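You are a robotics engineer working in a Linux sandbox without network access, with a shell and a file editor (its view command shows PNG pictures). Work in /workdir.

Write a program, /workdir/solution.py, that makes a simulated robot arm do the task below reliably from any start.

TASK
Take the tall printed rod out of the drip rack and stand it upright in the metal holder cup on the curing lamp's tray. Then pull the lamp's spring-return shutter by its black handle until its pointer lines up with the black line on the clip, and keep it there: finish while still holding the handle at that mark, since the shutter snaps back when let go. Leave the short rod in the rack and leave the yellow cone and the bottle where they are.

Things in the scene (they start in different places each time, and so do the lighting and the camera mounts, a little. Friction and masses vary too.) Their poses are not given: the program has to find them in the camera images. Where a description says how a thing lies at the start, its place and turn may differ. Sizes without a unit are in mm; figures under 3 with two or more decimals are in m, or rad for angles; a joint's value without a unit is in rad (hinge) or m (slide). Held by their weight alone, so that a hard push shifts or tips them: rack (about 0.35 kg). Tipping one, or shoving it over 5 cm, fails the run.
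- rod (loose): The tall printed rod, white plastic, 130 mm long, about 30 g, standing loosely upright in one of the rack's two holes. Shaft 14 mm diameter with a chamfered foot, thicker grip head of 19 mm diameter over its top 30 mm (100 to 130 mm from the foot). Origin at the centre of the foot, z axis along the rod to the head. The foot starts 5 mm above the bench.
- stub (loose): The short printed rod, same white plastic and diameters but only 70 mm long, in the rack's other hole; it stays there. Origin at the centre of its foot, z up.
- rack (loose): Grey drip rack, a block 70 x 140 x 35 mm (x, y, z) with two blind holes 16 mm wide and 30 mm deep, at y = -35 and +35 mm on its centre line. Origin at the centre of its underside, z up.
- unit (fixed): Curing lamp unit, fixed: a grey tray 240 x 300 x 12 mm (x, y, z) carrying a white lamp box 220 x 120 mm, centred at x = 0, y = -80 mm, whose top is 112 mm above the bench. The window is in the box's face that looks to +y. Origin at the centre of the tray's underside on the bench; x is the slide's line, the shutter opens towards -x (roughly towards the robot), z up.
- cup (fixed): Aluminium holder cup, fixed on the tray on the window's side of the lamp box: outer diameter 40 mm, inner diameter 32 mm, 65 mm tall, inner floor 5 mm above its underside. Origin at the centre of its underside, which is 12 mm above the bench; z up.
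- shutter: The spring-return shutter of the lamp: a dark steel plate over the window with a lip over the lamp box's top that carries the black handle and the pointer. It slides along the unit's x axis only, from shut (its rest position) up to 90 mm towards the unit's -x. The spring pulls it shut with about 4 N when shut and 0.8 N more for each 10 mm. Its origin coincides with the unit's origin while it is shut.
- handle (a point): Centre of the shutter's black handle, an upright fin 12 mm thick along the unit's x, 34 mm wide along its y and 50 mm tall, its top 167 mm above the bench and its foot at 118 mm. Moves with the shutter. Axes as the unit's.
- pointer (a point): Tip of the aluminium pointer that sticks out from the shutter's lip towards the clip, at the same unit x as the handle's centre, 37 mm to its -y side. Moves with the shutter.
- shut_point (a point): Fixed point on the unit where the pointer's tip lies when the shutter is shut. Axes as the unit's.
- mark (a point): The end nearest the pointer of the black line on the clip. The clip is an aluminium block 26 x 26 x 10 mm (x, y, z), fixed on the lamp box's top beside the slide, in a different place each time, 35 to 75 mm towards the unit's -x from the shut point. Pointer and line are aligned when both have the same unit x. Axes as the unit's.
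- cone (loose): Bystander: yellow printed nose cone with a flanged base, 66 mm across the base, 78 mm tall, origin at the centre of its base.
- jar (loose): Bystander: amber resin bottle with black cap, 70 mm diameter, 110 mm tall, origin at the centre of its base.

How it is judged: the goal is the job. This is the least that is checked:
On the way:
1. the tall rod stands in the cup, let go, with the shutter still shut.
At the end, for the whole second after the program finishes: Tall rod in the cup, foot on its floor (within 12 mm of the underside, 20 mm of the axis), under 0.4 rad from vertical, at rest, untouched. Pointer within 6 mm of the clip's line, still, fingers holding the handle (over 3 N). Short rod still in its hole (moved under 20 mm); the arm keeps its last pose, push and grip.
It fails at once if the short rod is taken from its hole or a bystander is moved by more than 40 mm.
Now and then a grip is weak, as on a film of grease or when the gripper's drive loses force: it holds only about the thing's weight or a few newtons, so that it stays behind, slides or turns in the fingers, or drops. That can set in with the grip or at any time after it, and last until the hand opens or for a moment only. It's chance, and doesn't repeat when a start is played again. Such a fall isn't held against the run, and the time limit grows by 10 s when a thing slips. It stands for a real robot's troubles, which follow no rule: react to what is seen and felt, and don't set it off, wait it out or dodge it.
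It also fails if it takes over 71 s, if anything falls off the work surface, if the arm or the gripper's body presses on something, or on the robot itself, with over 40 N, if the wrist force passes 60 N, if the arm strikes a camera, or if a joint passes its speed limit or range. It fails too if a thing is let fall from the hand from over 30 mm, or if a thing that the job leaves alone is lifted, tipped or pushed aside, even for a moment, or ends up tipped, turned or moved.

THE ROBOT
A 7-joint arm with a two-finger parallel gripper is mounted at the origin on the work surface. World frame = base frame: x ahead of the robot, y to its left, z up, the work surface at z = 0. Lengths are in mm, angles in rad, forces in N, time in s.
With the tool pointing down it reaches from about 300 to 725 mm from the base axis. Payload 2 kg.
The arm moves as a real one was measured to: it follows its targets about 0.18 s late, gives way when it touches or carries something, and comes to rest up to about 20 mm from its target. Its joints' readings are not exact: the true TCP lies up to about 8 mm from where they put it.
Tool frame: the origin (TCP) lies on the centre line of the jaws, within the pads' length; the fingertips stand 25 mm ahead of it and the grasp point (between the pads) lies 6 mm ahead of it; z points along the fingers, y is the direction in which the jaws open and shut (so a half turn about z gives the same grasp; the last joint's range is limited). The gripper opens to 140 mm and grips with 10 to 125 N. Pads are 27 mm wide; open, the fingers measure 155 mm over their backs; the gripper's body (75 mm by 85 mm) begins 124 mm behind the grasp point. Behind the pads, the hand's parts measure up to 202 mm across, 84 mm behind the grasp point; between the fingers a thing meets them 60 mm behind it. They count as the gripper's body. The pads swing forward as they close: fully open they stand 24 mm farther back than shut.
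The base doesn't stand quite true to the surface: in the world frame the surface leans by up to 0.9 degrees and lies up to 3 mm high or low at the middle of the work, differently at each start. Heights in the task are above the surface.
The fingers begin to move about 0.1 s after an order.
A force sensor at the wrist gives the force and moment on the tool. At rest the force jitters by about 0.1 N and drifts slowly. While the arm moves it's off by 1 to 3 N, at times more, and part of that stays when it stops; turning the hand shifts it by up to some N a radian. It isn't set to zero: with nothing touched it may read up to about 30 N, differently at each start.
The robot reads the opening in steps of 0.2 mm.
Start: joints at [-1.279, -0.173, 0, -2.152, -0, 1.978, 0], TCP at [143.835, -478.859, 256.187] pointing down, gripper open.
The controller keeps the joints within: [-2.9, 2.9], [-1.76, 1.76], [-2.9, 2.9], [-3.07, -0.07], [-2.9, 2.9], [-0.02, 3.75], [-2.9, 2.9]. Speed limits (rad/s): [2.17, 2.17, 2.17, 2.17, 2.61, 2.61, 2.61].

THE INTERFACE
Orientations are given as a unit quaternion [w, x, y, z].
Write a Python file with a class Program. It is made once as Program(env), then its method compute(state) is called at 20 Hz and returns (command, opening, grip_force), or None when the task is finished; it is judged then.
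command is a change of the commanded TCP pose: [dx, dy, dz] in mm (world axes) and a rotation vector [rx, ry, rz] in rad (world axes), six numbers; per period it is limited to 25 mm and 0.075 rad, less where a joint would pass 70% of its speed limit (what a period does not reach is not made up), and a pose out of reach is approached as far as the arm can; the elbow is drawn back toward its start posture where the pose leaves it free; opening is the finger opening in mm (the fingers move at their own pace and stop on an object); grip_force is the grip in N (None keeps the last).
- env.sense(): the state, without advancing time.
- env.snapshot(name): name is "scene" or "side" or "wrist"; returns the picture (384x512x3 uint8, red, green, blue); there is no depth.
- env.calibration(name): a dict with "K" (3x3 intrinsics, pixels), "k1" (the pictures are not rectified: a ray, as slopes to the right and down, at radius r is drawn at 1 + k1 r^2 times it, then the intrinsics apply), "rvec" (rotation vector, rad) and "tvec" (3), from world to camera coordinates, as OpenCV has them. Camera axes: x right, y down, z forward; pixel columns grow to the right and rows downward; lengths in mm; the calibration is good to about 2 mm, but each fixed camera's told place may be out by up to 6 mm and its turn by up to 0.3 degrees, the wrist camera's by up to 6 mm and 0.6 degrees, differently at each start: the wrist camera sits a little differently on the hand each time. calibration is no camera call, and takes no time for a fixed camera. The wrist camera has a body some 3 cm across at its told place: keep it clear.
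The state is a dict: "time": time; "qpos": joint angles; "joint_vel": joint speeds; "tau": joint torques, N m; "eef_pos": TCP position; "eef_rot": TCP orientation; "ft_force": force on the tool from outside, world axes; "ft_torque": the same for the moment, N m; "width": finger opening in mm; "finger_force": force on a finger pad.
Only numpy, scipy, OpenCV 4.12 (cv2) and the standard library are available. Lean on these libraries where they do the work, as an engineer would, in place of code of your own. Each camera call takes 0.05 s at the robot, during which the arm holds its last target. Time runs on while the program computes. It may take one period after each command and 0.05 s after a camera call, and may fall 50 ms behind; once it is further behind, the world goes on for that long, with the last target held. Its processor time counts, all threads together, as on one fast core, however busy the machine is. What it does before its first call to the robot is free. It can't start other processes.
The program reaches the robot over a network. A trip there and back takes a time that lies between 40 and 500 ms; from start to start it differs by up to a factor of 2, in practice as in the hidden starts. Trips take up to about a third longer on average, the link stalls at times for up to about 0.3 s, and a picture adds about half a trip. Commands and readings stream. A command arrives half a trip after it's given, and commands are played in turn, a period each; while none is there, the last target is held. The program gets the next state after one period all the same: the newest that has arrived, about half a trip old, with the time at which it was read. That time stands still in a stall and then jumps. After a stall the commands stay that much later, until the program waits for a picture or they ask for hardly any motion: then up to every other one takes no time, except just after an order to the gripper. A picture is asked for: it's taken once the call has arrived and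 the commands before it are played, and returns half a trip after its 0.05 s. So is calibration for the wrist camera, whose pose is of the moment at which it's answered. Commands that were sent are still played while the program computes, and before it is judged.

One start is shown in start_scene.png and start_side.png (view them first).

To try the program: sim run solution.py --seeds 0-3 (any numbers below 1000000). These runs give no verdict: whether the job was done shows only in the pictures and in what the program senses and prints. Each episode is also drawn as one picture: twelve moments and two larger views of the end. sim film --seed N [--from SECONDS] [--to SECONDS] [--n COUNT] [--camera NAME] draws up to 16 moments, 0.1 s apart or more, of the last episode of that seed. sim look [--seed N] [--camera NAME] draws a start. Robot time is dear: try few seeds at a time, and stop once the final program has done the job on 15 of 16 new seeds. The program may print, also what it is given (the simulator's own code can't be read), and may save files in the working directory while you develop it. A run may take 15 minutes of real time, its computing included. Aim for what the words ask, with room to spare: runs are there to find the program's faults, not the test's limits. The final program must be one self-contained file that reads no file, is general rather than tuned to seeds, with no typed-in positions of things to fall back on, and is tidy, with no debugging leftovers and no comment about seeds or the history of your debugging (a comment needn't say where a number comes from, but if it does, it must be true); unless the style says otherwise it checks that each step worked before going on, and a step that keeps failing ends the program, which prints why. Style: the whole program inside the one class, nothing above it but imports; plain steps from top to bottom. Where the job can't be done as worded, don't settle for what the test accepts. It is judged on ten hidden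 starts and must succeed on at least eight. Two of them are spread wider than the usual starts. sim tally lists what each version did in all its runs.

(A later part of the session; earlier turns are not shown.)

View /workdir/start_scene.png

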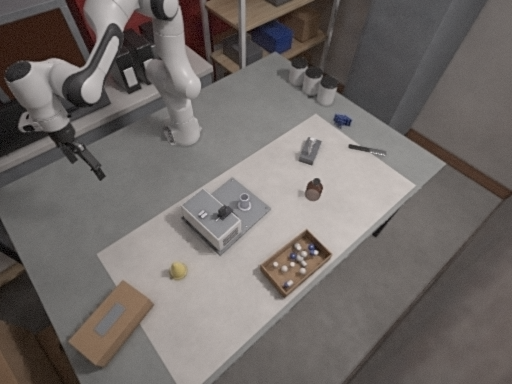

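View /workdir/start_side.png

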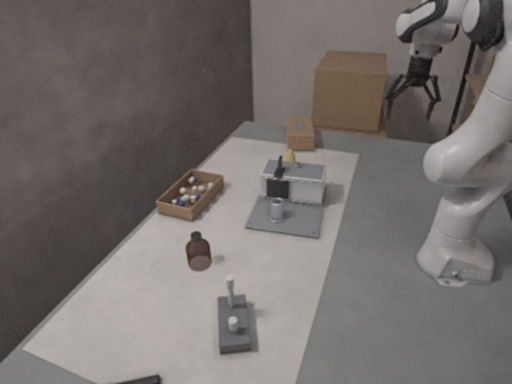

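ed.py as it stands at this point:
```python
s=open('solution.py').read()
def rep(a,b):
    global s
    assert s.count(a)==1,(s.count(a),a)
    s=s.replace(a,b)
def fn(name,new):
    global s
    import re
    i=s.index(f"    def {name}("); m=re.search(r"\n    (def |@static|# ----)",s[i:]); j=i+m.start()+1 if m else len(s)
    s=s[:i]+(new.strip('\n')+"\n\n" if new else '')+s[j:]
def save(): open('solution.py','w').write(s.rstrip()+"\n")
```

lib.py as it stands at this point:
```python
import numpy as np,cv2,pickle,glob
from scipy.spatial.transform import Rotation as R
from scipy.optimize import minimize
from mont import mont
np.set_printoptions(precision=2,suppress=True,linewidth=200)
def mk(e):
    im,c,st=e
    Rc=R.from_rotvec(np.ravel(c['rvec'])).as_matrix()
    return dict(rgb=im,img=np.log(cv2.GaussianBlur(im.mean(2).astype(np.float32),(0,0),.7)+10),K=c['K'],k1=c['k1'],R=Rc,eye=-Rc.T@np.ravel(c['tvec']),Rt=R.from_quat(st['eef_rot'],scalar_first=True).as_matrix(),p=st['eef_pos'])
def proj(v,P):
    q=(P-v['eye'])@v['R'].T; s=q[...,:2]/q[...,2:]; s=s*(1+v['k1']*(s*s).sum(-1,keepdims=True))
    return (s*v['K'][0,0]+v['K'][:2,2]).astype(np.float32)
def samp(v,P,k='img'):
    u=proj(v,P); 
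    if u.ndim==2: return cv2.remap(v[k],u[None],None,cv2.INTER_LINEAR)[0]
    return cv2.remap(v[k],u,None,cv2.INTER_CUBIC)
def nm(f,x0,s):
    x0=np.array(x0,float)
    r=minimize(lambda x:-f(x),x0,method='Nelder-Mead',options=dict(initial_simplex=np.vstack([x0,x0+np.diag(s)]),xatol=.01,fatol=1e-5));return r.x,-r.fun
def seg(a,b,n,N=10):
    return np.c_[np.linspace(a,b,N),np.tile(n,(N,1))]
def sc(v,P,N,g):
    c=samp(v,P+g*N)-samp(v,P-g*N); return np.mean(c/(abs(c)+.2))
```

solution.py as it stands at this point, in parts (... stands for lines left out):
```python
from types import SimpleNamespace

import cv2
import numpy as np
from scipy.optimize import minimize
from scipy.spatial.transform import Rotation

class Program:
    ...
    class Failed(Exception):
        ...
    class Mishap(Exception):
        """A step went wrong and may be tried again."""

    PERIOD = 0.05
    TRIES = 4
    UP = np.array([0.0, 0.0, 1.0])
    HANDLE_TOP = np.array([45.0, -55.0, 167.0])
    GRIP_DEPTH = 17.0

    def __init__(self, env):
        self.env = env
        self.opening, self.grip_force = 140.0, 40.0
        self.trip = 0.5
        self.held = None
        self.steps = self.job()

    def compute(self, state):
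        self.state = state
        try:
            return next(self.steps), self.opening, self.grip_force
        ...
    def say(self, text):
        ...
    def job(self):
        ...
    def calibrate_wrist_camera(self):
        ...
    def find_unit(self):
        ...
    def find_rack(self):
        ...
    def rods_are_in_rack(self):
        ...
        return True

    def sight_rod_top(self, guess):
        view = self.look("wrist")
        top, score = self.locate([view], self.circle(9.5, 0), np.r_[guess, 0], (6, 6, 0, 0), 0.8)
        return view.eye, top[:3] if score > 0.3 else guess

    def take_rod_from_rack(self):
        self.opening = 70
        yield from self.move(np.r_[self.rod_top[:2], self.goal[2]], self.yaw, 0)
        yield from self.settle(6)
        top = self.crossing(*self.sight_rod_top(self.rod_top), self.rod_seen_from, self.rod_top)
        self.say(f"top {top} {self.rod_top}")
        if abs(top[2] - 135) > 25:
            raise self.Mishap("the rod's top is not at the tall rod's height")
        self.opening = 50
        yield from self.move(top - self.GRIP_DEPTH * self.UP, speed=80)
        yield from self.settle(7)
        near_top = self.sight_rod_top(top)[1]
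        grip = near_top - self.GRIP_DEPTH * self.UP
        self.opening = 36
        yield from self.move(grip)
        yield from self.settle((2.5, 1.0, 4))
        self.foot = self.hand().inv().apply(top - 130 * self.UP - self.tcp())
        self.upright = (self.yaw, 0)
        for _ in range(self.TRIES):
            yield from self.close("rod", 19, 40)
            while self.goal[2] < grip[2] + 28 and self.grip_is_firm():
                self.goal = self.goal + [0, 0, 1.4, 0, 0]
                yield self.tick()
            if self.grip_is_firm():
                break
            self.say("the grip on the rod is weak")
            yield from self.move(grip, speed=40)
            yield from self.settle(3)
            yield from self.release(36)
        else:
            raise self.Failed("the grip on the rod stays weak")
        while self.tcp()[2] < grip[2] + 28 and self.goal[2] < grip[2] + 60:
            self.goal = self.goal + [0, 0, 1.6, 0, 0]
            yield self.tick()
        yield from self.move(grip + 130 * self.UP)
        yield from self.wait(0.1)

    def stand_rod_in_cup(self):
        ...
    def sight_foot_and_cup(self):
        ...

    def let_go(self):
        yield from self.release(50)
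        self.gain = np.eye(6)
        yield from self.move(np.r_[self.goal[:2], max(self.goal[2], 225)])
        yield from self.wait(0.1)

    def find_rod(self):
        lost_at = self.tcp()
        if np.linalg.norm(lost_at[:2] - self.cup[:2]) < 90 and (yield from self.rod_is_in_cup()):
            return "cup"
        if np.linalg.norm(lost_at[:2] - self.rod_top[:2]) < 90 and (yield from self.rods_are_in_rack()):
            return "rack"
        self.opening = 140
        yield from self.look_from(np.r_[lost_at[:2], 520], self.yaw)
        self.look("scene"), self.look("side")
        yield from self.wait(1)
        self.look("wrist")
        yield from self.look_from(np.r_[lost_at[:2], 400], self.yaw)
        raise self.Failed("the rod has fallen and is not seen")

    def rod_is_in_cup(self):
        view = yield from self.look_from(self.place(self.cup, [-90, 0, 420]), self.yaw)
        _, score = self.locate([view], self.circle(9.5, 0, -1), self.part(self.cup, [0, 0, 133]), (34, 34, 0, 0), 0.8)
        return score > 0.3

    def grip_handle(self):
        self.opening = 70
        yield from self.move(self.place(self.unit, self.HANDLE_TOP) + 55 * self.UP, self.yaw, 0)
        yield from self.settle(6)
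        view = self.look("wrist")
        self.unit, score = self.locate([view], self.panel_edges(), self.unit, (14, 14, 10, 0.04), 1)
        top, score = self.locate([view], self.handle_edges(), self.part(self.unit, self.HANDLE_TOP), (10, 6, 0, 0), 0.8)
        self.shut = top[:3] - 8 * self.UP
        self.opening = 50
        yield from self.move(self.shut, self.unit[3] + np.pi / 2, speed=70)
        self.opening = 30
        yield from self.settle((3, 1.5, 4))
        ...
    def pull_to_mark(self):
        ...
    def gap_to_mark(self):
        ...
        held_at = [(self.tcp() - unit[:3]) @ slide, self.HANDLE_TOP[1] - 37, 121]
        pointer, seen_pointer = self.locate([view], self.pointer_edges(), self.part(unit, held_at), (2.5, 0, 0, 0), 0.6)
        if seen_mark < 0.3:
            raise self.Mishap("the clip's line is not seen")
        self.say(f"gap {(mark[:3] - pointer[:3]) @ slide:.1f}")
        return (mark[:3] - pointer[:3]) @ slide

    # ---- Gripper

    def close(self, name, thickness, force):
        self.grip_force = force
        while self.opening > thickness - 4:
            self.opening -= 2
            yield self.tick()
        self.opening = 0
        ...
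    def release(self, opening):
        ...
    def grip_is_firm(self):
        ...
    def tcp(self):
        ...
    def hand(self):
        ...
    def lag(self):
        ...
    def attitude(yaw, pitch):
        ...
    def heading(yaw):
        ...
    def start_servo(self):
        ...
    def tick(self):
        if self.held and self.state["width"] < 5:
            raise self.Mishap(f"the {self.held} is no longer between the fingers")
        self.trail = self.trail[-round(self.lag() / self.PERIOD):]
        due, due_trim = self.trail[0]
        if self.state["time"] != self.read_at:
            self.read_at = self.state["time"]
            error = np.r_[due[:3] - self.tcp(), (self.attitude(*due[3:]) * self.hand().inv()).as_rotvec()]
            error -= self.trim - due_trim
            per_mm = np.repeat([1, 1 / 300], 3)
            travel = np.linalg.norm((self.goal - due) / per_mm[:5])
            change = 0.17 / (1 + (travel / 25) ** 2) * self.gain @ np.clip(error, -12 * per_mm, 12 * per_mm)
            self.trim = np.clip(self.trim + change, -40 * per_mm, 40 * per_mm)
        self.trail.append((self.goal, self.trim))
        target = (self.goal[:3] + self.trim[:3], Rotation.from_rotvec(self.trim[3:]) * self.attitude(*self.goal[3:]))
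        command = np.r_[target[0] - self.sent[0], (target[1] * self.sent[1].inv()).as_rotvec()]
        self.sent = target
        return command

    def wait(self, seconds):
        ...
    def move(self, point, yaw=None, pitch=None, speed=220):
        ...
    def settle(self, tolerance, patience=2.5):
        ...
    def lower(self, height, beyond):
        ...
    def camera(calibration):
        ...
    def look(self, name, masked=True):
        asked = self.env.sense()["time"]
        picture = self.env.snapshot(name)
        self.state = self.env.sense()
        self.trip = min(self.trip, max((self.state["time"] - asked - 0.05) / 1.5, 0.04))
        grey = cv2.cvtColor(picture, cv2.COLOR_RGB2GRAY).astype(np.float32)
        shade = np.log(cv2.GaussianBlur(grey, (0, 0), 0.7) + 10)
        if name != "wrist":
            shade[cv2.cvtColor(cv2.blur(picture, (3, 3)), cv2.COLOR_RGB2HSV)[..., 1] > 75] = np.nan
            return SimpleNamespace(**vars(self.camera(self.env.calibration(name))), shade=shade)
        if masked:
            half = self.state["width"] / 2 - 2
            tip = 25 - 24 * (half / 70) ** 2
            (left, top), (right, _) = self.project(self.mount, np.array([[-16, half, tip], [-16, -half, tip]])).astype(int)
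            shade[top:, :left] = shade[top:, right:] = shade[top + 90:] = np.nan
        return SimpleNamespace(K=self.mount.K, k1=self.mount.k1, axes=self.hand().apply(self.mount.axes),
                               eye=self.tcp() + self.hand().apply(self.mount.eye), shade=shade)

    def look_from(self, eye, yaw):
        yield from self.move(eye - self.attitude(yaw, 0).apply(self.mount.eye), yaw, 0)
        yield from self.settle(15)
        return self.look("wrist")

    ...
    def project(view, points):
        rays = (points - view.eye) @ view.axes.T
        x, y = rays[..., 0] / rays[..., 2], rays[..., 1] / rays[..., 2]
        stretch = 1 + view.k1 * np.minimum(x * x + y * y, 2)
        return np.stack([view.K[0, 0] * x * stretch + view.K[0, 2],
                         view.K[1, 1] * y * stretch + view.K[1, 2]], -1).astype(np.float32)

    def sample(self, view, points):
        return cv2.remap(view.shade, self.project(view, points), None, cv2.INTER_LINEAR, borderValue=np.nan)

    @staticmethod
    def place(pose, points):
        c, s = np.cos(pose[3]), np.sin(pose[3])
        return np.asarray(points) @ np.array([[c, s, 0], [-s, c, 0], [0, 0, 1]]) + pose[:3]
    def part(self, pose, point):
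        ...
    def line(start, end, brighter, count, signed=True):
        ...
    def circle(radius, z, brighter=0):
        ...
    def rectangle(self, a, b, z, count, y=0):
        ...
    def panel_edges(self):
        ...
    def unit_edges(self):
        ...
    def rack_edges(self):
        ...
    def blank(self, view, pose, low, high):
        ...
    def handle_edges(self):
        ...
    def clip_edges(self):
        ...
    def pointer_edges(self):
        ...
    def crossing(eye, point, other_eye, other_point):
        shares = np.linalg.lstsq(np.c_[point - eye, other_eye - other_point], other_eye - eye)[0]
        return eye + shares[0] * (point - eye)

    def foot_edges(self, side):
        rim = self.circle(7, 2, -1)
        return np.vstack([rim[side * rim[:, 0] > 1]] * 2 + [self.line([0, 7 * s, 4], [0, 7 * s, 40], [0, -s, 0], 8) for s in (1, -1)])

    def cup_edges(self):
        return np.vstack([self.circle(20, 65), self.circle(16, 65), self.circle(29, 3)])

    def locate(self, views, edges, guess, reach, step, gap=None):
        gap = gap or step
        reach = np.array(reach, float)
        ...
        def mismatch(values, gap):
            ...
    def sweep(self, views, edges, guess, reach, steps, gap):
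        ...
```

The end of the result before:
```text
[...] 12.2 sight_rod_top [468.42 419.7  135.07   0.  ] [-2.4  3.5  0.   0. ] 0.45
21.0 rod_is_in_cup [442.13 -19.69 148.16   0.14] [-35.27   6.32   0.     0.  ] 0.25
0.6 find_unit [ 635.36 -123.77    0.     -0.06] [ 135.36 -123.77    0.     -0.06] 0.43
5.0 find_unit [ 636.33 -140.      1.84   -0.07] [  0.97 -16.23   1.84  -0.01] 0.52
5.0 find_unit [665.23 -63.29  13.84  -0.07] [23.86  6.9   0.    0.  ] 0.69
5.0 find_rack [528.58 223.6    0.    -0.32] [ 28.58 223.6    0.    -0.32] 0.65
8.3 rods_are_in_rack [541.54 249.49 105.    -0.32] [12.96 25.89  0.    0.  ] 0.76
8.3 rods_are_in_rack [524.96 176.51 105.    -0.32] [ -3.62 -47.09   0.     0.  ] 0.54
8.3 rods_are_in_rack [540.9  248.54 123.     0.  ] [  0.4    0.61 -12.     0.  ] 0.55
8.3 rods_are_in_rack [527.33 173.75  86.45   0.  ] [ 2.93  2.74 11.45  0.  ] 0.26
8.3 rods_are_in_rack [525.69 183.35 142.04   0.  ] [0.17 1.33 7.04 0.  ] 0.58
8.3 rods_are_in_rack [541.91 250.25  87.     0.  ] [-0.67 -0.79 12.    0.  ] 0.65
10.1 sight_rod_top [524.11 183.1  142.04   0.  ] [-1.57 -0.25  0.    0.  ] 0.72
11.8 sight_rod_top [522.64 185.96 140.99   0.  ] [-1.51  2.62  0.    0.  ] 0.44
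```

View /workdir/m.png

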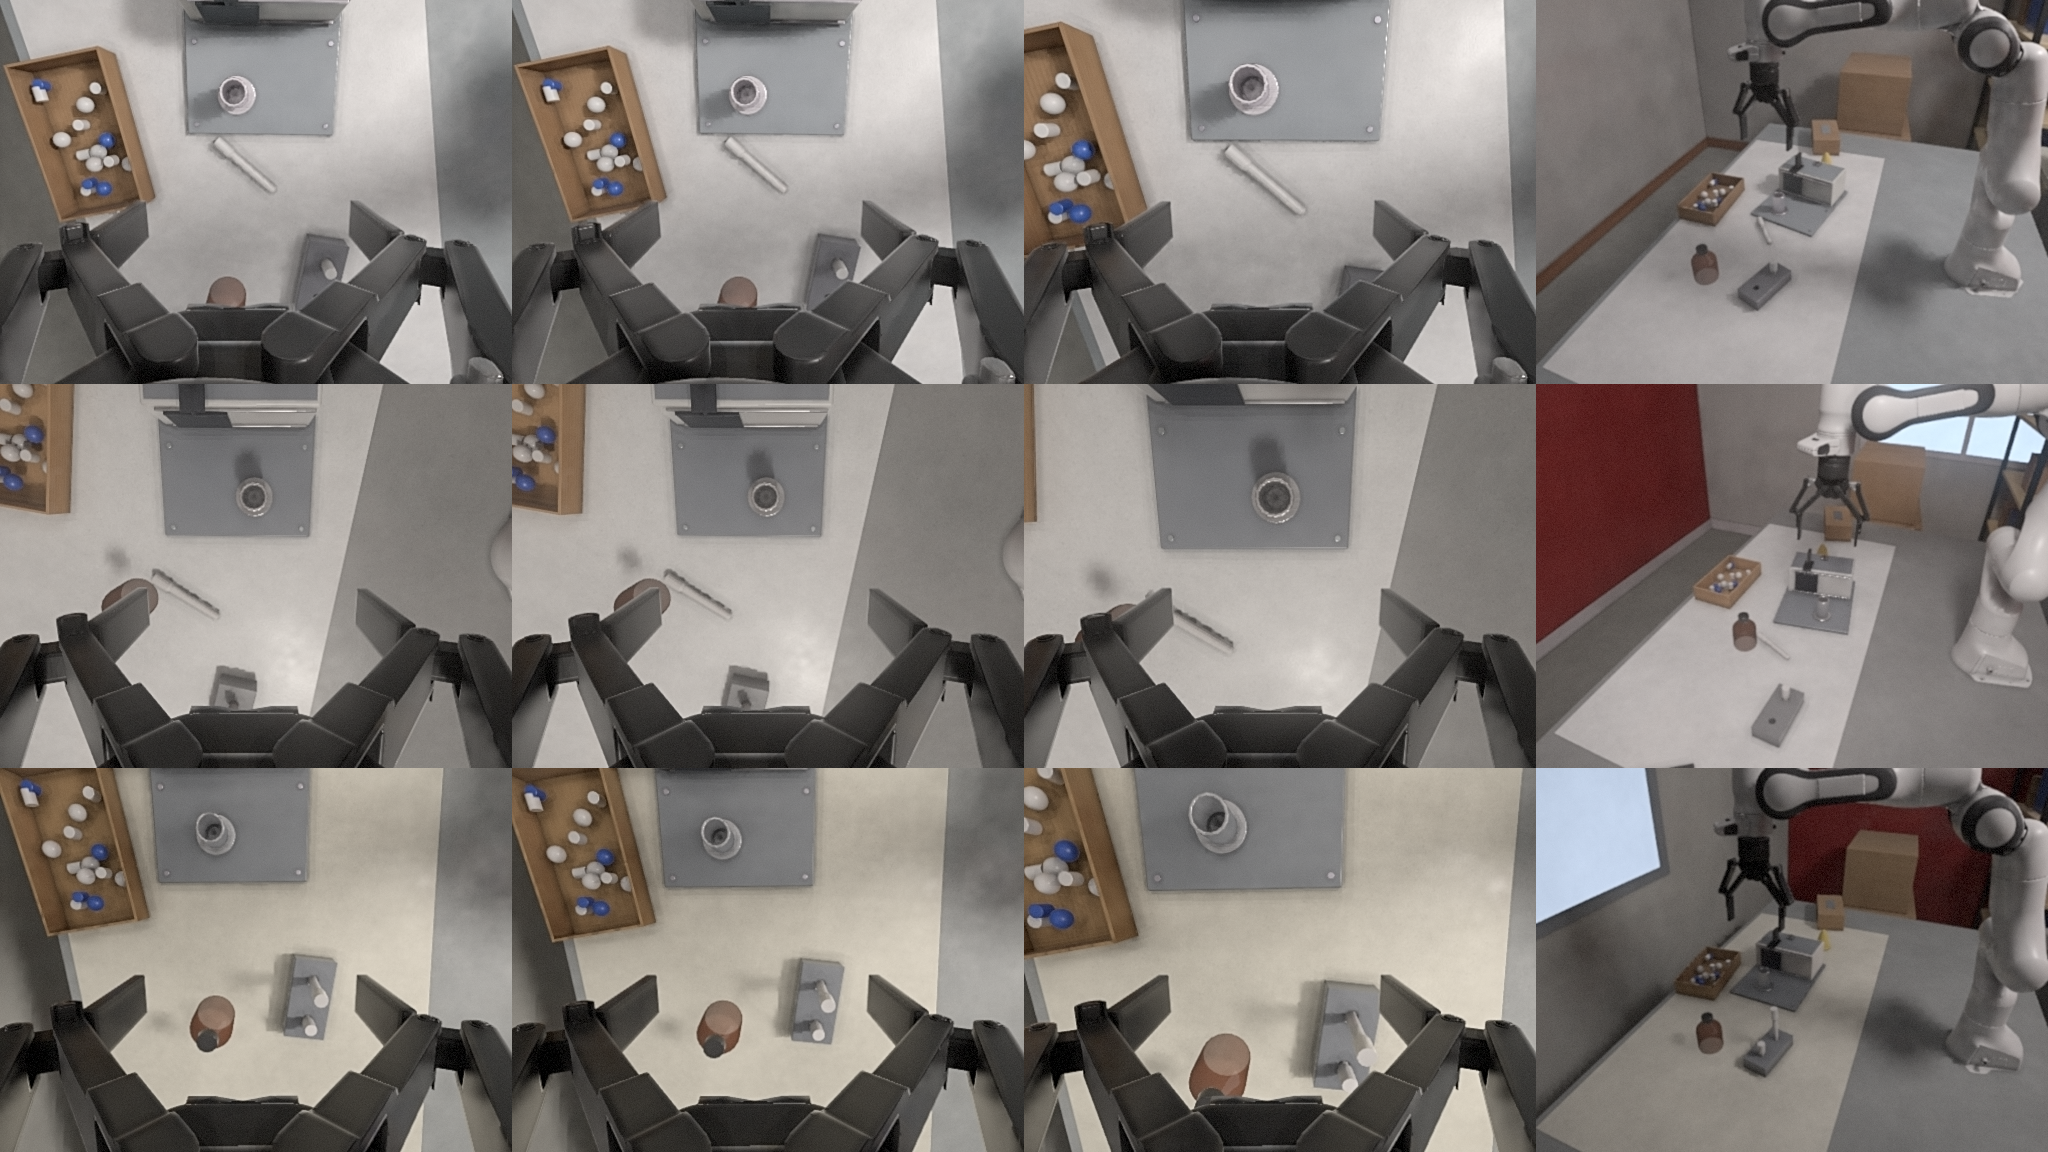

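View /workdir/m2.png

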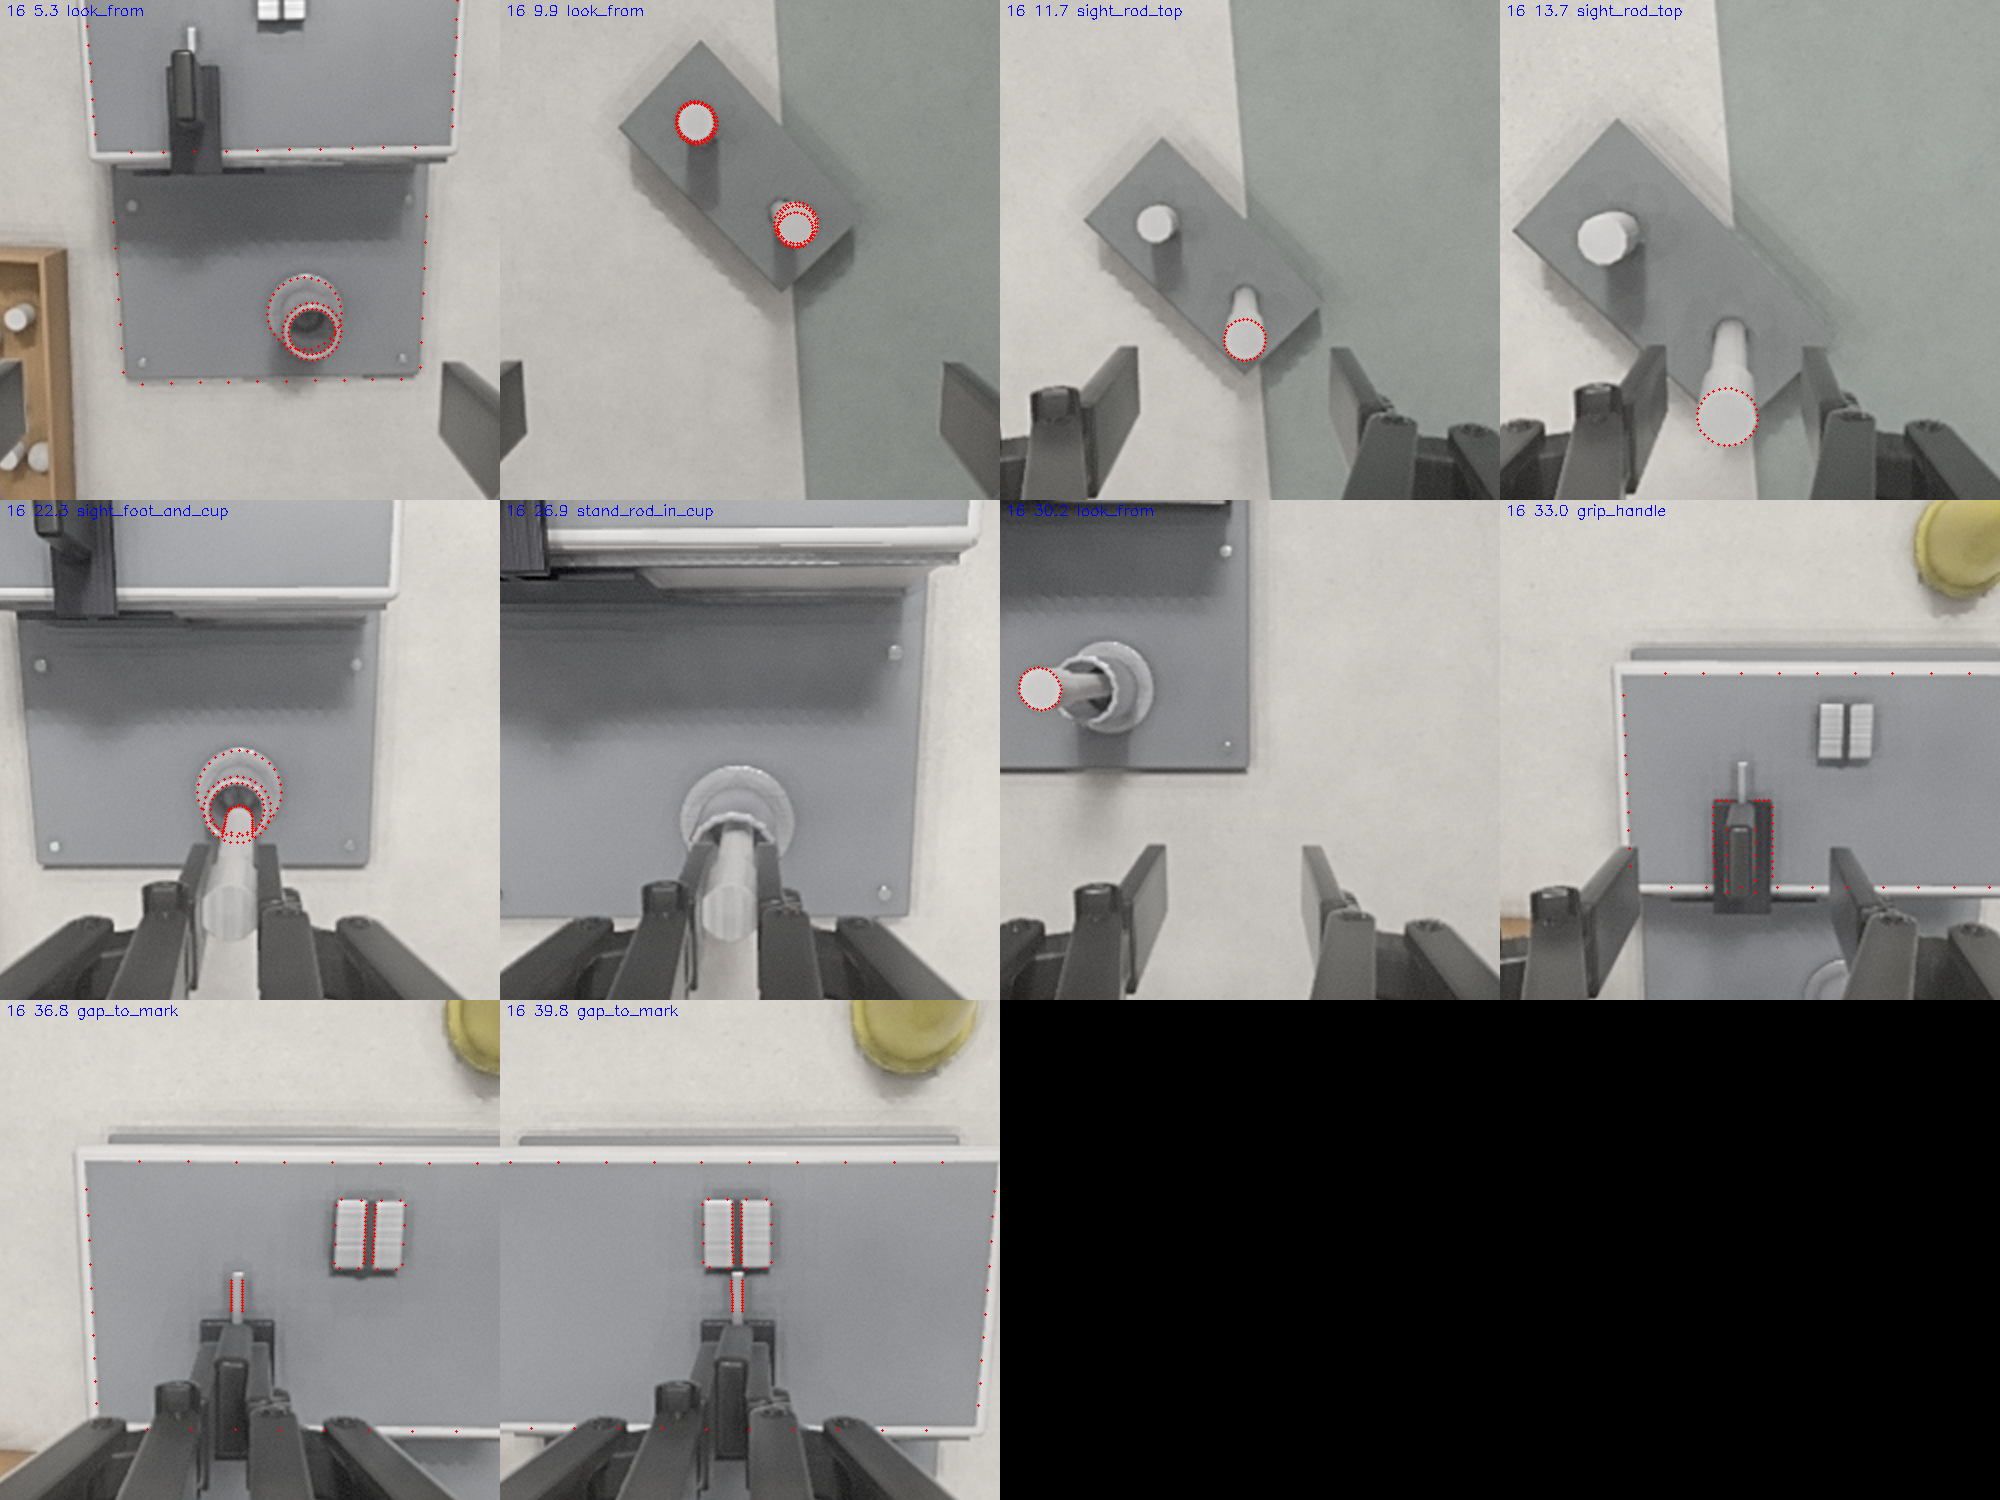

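```bash
cd /workdir; python3 - <<'E'
from ed import *
fn("find_rod",'''
    def find_rod(self):
        if np.linalg.norm((self.rod_left_at - self.cup[:3])[:2]) < 50 and (yield from self.rod_is_in_cup()):
            return "cup"
        if np.linalg.norm((self.rod_left_at - self.rod_top)[:2]) < 50 and (yield from self.rods_are_in_rack()):
            return "rack"
        return "bench"
''')
fn("rod_is_in_cup",'''
    def rod_is_in_cup(self):
        for eye in ([-90, 0, 420], [30, -80, 420]):
            view = yield from self.look_from(self.place(self.cup, eye), self.yaw)
            search = ([view], self.circle(9.5, 0, -1), self.part(self.cup, [0, 0, 133]), (34, 34, 0, 0), 0.8)
            whole = self.locate(*search)[1]
            self.blank(view, self.place(self.cup, np.vstack([self.circle(34, 0), self.circle(24, 65)])[:, :3]))
            if whole > 0.38 or self.locate(*search)[1] > 0.18:
                return True
            self.opening = 100
        return False
''')
fn("blank",'''
    def blank(self, view, points):
        hull = cv2.convexHull(self.project(view, points).astype(np.int32))
        cv2.fillConvexPoly(view.shade, hull, np.nan)

    def block(self, pose, low, high):
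        return self.place(pose, np.stack(np.meshgrid(*zip(low, high)), -1).reshape(-1, 3))
''')
import re,ed
ed.s=re.sub(r"self\.blank\((view|search), (self\.unit|self\.rack|disc), (\(.*\))\)",r"self.blank(\1, self.block(\2, \3))",ed.s)
rep('''            raise self.Mishap(f"the {self.held} is no longer between the fingers")
''','''            raise self.Mishap(f"the {self.held} is no longer between the fingers")
        if self.held == "rod" and self.state["finger_force"] > 0.1:
            self.rod_left_at = self.tcp()
''')
rep('''    def take_rod_from_rack(self):
''','''    def take_rod_from_rack(self):
        self.rod_left_at = self.rod_top
''')
rep("self.camera(self.env.calibration(name))), shade=shade)","self.camera(self.env.calibration(name))), picture=picture, shade=shade)")
rep("self.hand().apply(self.mount.eye), shade=shade)","self.hand().apply(self.mount.eye), picture=picture, shade=shade)")
rep('''    def sample(self, view, points):
        return cv2.remap(view.shade,''','''    def sample(self, view, points, image=None):
        return cv2.remap(view.shade if image is None else image,''')
rep('''    # ---- Gripper
''','''    # ---- A fallen rod

    def pick_up_fallen_rod(self):
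        rod = yield from self.find_fallen_rod()
        station, yaw, pitch, self.upright = self.plan_pick_up(rod)
        contact = self.attitude(yaw, pitch).apply(self.TIP_CONTACT)
        self.opening = 70
        yield from self.move(np.r_[(self.place(rod, [station, 0, 0]) - contact)[:2], 200], yaw, pitch)
        yield from self.move(self.place(rod, [station, 0, 40]) - contact, speed=130)
        self.opening = 38
        yield from self.settle(6)
        near, score = self.locate([self.look("wrist")], self.lying_rod_edges(), rod, (10, 14, 0, 0.15), 1, gap=1.6)
        if score > 0.1:
            rod = near
        grip = self.place(rod, [station, 0, 0]) - contact
        yield from self.move(grip + 32 * self.UP)
        yield from self.settle(4)
        yield from self.lower(grip[2], 18)
        yield from self.move(self.goal[:3] + 4 * self.UP)
        yield from self.wait(0.2)
        yield from self.close("rod", 19, 60)
        if not self.grip_is_firm():
            raise self.Mishap("the grip on the rod is weak")
        self.foot = self.TIP_CONTACT - (65 + station) * self.hand().inv().apply(self.heading(rod[3])) * [1, 0, 1]
        yield from self.move(np.r_[self.goal[:2], 220], speed=150)

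    def find_fallen_rod(self):
        self.opening = 140
        for shift in (20, 220, -180):
            spot = self.rod_left_at + shift * self.heading(self.yaw)
            view = yield from self.look_from(np.r_[spot[:2], 540], self.yaw)
            self.keep_thin_things(view)
            for _ in range(2):
                rough, score = self.locate([view], self.lying_rod_edges()[::2], np.r_[view.eye[:2], 12, self.yaw],
                                           (170, 260, 0, np.pi / 2), 2.5)
                if score < 0.18:
                    break
                close_view = yield from self.look_from(np.r_[rough[:2], 400], self.yaw)
                rod, score = self.fit_lying_rod(close_view, rough)
                if score > 0.2:
                    self.rod_left_at = rod[:3]
                    return rod
                self.blank(view, self.block(rough, (-70, -15, 0), (70, 15, 0)))
        raise self.Failed("the rod has fallen and is not seen")

    def keep_thin_things(self, view):
        grey = cv2.cvtColor(view.picture, cv2.COLOR_RGB2GRAY)
        view.shade -= np.log(cv2.medianBlur(grey, 41).astype(np.float32) + 10)
        view.shade[cv2.dilate(self.warm(view), np.ones((7, 7))) > 0] = np.nan
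        self.blank(view, self.block(self.unit, (-120, -150, 0), (120, -8, 120)))

    def fit_lying_rod(self, view, rough):
        self.keep_thin_things(view)
        ends = self.place([0, 0, 0, -self.unit[3]], self.place(rough, [[-50, 0, 0], [50, 0, 0]]) - self.unit[:3])
        z = self.unit[2] + 8.5 + 12 * np.all(abs(ends[:, :2]) < [120, 150], axis=1).mean()
        fits = [self.locate([view], self.lying_rod_edges(), np.r_[rough[:2], z, rough[3] + turn], (24, 18, 0, 0.15), 1, gap=1.6)
                for turn in (0, np.pi)]
        return max(fits, key=lambda fit: fit[1])

    def plan_pick_up(self, rod):
        obstacles = self.obstacles()
        picks = []
        for station, flip, tilt in product((48, 20), (1, -1), (0.8, 0.5, 0.2)):
            yaw = rod[3] + (flip < 0) * np.pi
            bearing = np.arctan2(rod[1], rod[0])
            yaw = bearing + (yaw - bearing + np.pi) % (2 * np.pi) - np.pi
            grip = np.r_[self.place(rod, [station, 0, 0]) - self.attitude(yaw, flip * tilt).apply(self.TIP_CONTACT), yaw, flip * tilt]
            above = np.r_[grip[:2], 220, grip[3:]]
            joints, margin = self.follow(self.state["qpos"], self.goal, above)
            room = min(margin, self.follow(joints, above, grip)[1], self.clearance(grip, obstacles), 15)
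            cost = abs(yaw - self.goal[3]) + 3 * (flip < 0) + 3 * (station < 35) + 4 * (0.8 - tilt)
            picks.append((room, cost, station, above, joints))
        plans = []
        for room, cost, station, above, joints in sorted(picks, key=lambda pick: pick[1] - pick[0])[:3]:
            pitch = above[4] - np.copysign(np.pi / 2, above[4])
            for yaw in np.arctan2(self.cup[1], self.cup[0]) + np.linspace(-2.4, 2.4, 9):
                seat = np.r_[self.cup[:3] + (70 + station) * self.UP - self.attitude(yaw, pitch).apply(self.TIP_CONTACT), yaw, pitch]
                hover = seat + [0, 0, 105, 0, 0]
                there, margin = self.follow(joints, above, hover)
                least = min(room, margin, self.follow(there, hover, seat)[1], self.clearance(seat, obstacles, fingers=False))
                plans.append((least - cost - abs(yaw - above[3]) - abs(yaw - self.yaw), least, (station, *above[3:], (yaw, pitch))))
        _, least, plan = max(plans, key=lambda plan: plan[0])
        self.say(f"plan {least:.1f} {plan}")
        if least < -4:
            raise self.Failed("the fallen rod lies where the hand cannot take it")
        return plan

    def obstacles(self):
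        grid = np.stack(np.meshgrid(np.arange(150.0, 950, 8), np.arange(-500.0, 700, 8), [45.0]), -1)[:, :, 0]
        warm = np.all([self.sample(view, grid, self.warm(view)) > 0.5 for view in self.fixed_views], axis=0)
        tops = [grid[warm] + 65 * self.UP]
        for pose, low, high, z in ((self.unit, (-110, -140), (110, -12), 120), (self.unit, (39, -72), (51, -38), 167),
                                   (self.cup, (-16, -16), (16, 16), 65), (self.rack, (-35, -70), (35, 70), 35),
                                   (self.rack, (-10, -45), (10, -25), 75)):
            x, y = np.meshgrid(*np.linspace(low, high, 15).T)
            tops.append(self.place(pose, np.c_[x.ravel(), y.ravel(), np.full(x.size, z)]))
        return np.vstack(tops)

    def clearance(self, goal, obstacles, fingers=True):
        balls = np.array(self.HAND_BALLS + (self.FINGER_BALLS if fingers else ()), float)
        apart = (goal[:3] + self.attitude(*goal[3:]).apply(balls[:, :3]))[:, None] - obstacles
        apart[..., 2] = np.maximum(apart[..., 2], 0)
        return (np.linalg.norm(apart, axis=2).min(axis=1) - balls[:, 3]).min()

    def follow(self, joints, start, end):
        joints, margin = np.array(joints), np.inf
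        count = int(np.linalg.norm((end - start) * [1, 1, 1, 250, 250]) / 45) + 2
        for goal in [*np.linspace(start, end, count), end]:
            turn, origin, axes, origins = np.eye(3), np.zeros(3), [], []
            twists = Rotation.from_euler("XZ", np.c_[self.LINKS[:, 2] * np.pi / 2, joints]).as_matrix()
            for (a, d, _), twist in zip(self.LINKS, twists):
                origin, turn = origin + turn @ ([a, 0, 0] + d * twist[:, 2]), turn @ twist
                axes.append(turn[:, 2])
                origins.append(origin)
            jacobian = np.c_[np.cross(axes, origin - np.array(origins)) / 500, axes].T
            error = np.r_[(goal[:3] - origin) / 500, (self.attitude(*goal[3:]) * Rotation.from_matrix(turn.T)).as_rotvec()]
            elbow = -0.3 * joints[2] * np.eye(7)[2]
            change = elbow + np.linalg.lstsq(jacobian, error - jacobian @ elbow)[0]
            joints += change
            margin = min(margin, *(joints - self.JOINT_RANGE[0]), *(self.JOINT_RANGE[1] - joints), 0.7 - abs(change).max())
        return joints, 100 * (margin - 0.1)

    @staticmethod
    def warm(view):
        red, _, blue = cv2.split(cv2.blur(view.picture, (3, 3)).astype(np.float32) + 10)
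        warmth = np.log(red / blue)
        return np.float32(warmth > np.median(warmth) + 0.1)

    # ---- Gripper
''')
rep('''    def cup_edges(self):''','''    def lying_rod_edges(self):
        return np.vstack([edge for s in (1, -1) for edge in (
            self.line([-61, 6 * s, 0], [31, 6 * s, 0], [0, -s, 0], 18),
            self.line([38, 8.5 * s, 0], [62, 8.5 * s, 0], [0, -s, 0], 8),
            self.line([64.5 * s, -4, 0], [64.5 * s, 4, 0], [-s, 0, 0], 4))])

    def cup_edges(self):''')
rep("from types import","from itertools import product\nfrom types import")
rep('''    GRIP_DEPTH = 17.0
''','''    GRIP_DEPTH = 17.0
    TIP_CONTACT = np.array([0.0, 0.0, 20.0])
    FINGER_BALLS = ((0, 22, 12, 13), (0, -22, 12, 13), (0, 28, -25, 16), (0, -28, -25, 16))
    HAND_BALLS = ((0, 55, -80, 24), (0, -55, -80, 24), (0, 0, -150, 55), (-65, -6, -199, 28), (0, 0, -240, 60), (0, 0, -330, 95))
    LINKS = np.array([(0, 333, 0), (0, 0, -1), (0, 316, 1), (82.5, 0, 1), (-82.5, 384, -1), (0, 0, 1), (88, 325.9, 1)])
    JOINT_RANGE = np.array([(-2.9, -1.76, -2.9, -3.07, -2.9, -0.02, -2.9), (2.9, 1.76, 2.9, -0.5, 2.9, 3.75, 2.9)])
''')
rep('''        yield from self.move(eye - self.attitude(yaw, 0).apply(self.mount.eye), yaw, 0)
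''','''        point = eye - self.attitude(yaw, 0).apply(self.mount.eye)
        radius = np.hypot(*point[:2])
        point[:2] *= np.clip(radius, 320, 700) / radius
        yield from self.move(point, yaw, 0)
''')
save()
E
cat > off2.py <<'E'
from lib import *
import time,sys
from types import SimpleNamespace as NS
from solution import Program
cv2.setNumThreads(1)
class Env:
    def snapshot(s,n): return s.l['rgb']
    def sense(s): return s.l['st']
ims=[]
for sd in ('4d','9d','6d'):
    L=pickle.load(open(f'data/r{sd}.pkl','rb')); e=Env(); p=Program(e); p.mount=NS(**L['looks'][-1]['mount'])
    p.unit=L['fits'][2]['pose']; p.cup=L['fits'][3]['pose']; p.rack=L['fits'][4]['pose']; p.yaw=p.unit[3]+np.pi/2
    p.fixed_views=[NS(**l,picture=l['rgb']) for l in L['looks'][1:3]]
    e.l=L['looks'][-2]; v=p.look('wrist'); t=time.process_time(); p.keep_thin_things(v)
    rough,sc_=p.locate([v],p.lying_rod_edges()[::2],np.r_[v.eye[:2],12,p.yaw],(170,260,0,np.pi/2),2.5); print(sd,rough,sc_,time.process_time()-t)
    def draw(v,pose):
        im=cv2.cvtColor(np.uint8(np.clip(np.nan_to_num(v.shade,nan=-1)*300+128,0,255)),cv2.COLOR_GRAY2BGR); im=cv2.resize(im,None,fx=2,fy=2)
        for u in p.project(v,p.place(pose,p.lying_rod_edges()[:,:3])): cv2.circle(im,tuple(np.rint(u*2+.5).astype(int).tolist()),1,(0,0,255),-1)
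        ims.append(im[:600,150:850])
    draw(v,rough)
    p.blank(v,p.block(rough,(-70,-15,0),(70,15,0))); print(' 2nd',p.locate([v],p.lying_rod_edges()[::2],np.r_[v.eye[:2],12,p.yaw],(170,260,0,np.pi/2),2.5))
    for k in (-2,-1):
      e.l=L['looks'][k]; v=p.look('wrist'); rod,sc_=p.fit_lying_rod(v,rough); print(' ',rod,sc_,'flipped',p.locate([v],p.lying_rod_edges(),rod+[0,0,0,np.pi],(24,18,0,.15),1,gap=1.6)[1])
    draw(v,rod)
    p.goal=np.r_[p.tcp(),p.yaw,0]
    for turn in np.arange(0,6.2,.8):
      t=time.process_time()
      try: p.say=lambda x:print('   ',x.replace('np.float64','')[:200],end=''); p.plan_pick_up(rod+[0,0,0,turn])
      except p.Failed as f: print(f,end='')
      print(' %.2f'%(time.process_time()-t))
    im=np.zeros((600,500,3),np.uint8)
    for o in p.obstacles(): cv2.circle(im,(int(500-o[0]/2),int(o[1]/2+250)),2,(255,int(o[2]),0),-1)
    ims.append(im)
cv2.imwrite('m.png',mont(ims,3))
E
OMP_NUM_THREADS=1 python3 off2.py
```

View /workdir/m.png

```text
4d [634.36   6.57  12.     2.26] 0.3857654132507948 0.070913155
 2nd (array([ 715.6 , -131.72,   12.  ,    1.36]), np.float64(0.24334687456498721))
  [634.89   7.86   8.59   5.39] 0.4551919990730264 flipped 0.3162620481938483
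  [634.64  11.74   8.59   5.4 ] 0.4984574449519956 flipped 0.36361381603439535
    plan 15.0 (20, (2.255592437814638), (-0.2), ((2.2335125181176068), (1.3707963267948966))) 0.18
    plan 4.0 (20, (-0.08600021577515582), (0.2), ((-1.366487481882393), (-1.3707963267948966))) 0.19
    plan 1.2 (48, (0.7139997842248449), (0.2), ((-1.366487481882393), (-1.3707963267948966))) 0.19
    plan 15.0 (48, (1.5139997842248452), (0.8), ((1.6335125181176071), (-0.7707963267948965))) 0.18
    plan 15.0 (48, (2.313999784224844), (0.8), ((1.6335125181176071), (-0.7707963267948965))) 0.21
    plan 15.0 (48, (-0.02759286936494787), (-0.2), ((1.6335125181176071), (1.3707963267948966))) 0.18
    plan 15.0 (20, (0.7724071306350511), (-0.2), ((2.2335125181176068), (1.3707963267948966))) 0.19
    plan 15.0 (48, (1.5724071306350513), (-0.2), ((1.6335125181176071), (1.3707963267948966))) 0.18
9d [583.16 151.2   12.     2.73] 0.2798835349779042 0.06680276099999993
 2nd (array([469.19, -79.51,  12.  ,   1.8 ]), np.float64(0.16907170235843252))
  [572.89 155.63  11.66   5.85] 0.34651473188655973 flipped 0.2624773986727557
  [578.11 158.55  11.66   5.85] 0.2031863761632221 flipped 0.18901947132821428
    plan -12.2 (48, (-0.43199631794299265), (0.2), ((1.1455821948205762), (-1.3707963267948966)))the fallen rod lies where the hand cannot take it 0.19
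    plan 9.3 (20, (0.36800368205700806), (0.2), ((-1.8544178051794233), (-1.3707963267948966))) 0.20
    plan -17.2 (48, (1.168003682057007), (0.5), ((1.1455821948205762), (-1.0707963267948966)))the fallen rod lies where the hand cannot take it 0.20
    plan 15.0 (48, (1.9680036820570077), (0.8), ((1.7455821948205767), (-0.7707963267948965))) 0.20
    plan 15.0 (48, (2.7680036820570066), (0.8), ((1.7455821948205767), (-0.7707963267948965))) 0.21
    plan 15.0 (48, (0.42641102846721424), (-0.2), ((1.1455821948205762), (1.3707963267948966))) 0.20
    plan 15.0 (48, (1.226411028467215), (-0.5), ((1.7455821948205767), (1.0707963267948966))) 0.18
    plan 15.0 (48, (2.0264110284672157), (-0.8), ((1.7455821948205767), (0.7707963267948965))) 0.19
6d [554.73 193.36  12.     1.39] 0.2516636596300722 0.06436270900000007
 2nd (array([ 688.88, -118.27,   12.  ,    1.52]), np.float64(0.2144419097809613))
  [554.42 191.56  10.34   1.4 ] 0.2006146328971936 flipped 0.19345850128103498
  [554.6  209.45  10.34   4.49] 0.2169889588969815 flipped 0.1970374289146631
    plan -10.4 (48, (1.347898338462624), (-0.8), ((1.705151395789749), (0.7707963267948965)))the fallen rod lies where the hand cannot take it 0.19
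    plan 9.8 (48, (2.1478983384626247), (-0.8), ((1.705151395789749), (0.7707963267948965))) 0.20
    plan 4.4 (48, (-0.19369431512716906), (0.2), ((-1.2948486042102512), (-1.3707963267948966))) 0.19
    plan -6.3 (48, (0.6063056848728317), (0.2), ((-1.2948486042102512), (-1.3707963267948966)))the fallen rod lies where the hand cannot take it 0.20
    plan -10.4 (48, (1.4063056848728301), (0.5), ((1.1051513957897485), (-1.0707963267948966)))the fallen rod lies where the hand cannot take it 0.20
    plan -9.7 (48, (2.206305684872831), (0.8), ((1.705151395789749), (-0.7707963267948965)))the fallen rod lies where the hand cannot take it 0.21
    plan -9.7 (48, (3.0063056848728316), (0.8), ((1.705151395789749), (-0.7707963267948965)))the fallen rod lies where the hand cannot take it 0.22
    plan -10.6 (48, (0.6647130312830414), (-0.8), ((1.705151395789749), (0.7707963267948965)))the fallen rod lies where the hand cannot take it 0.20
```

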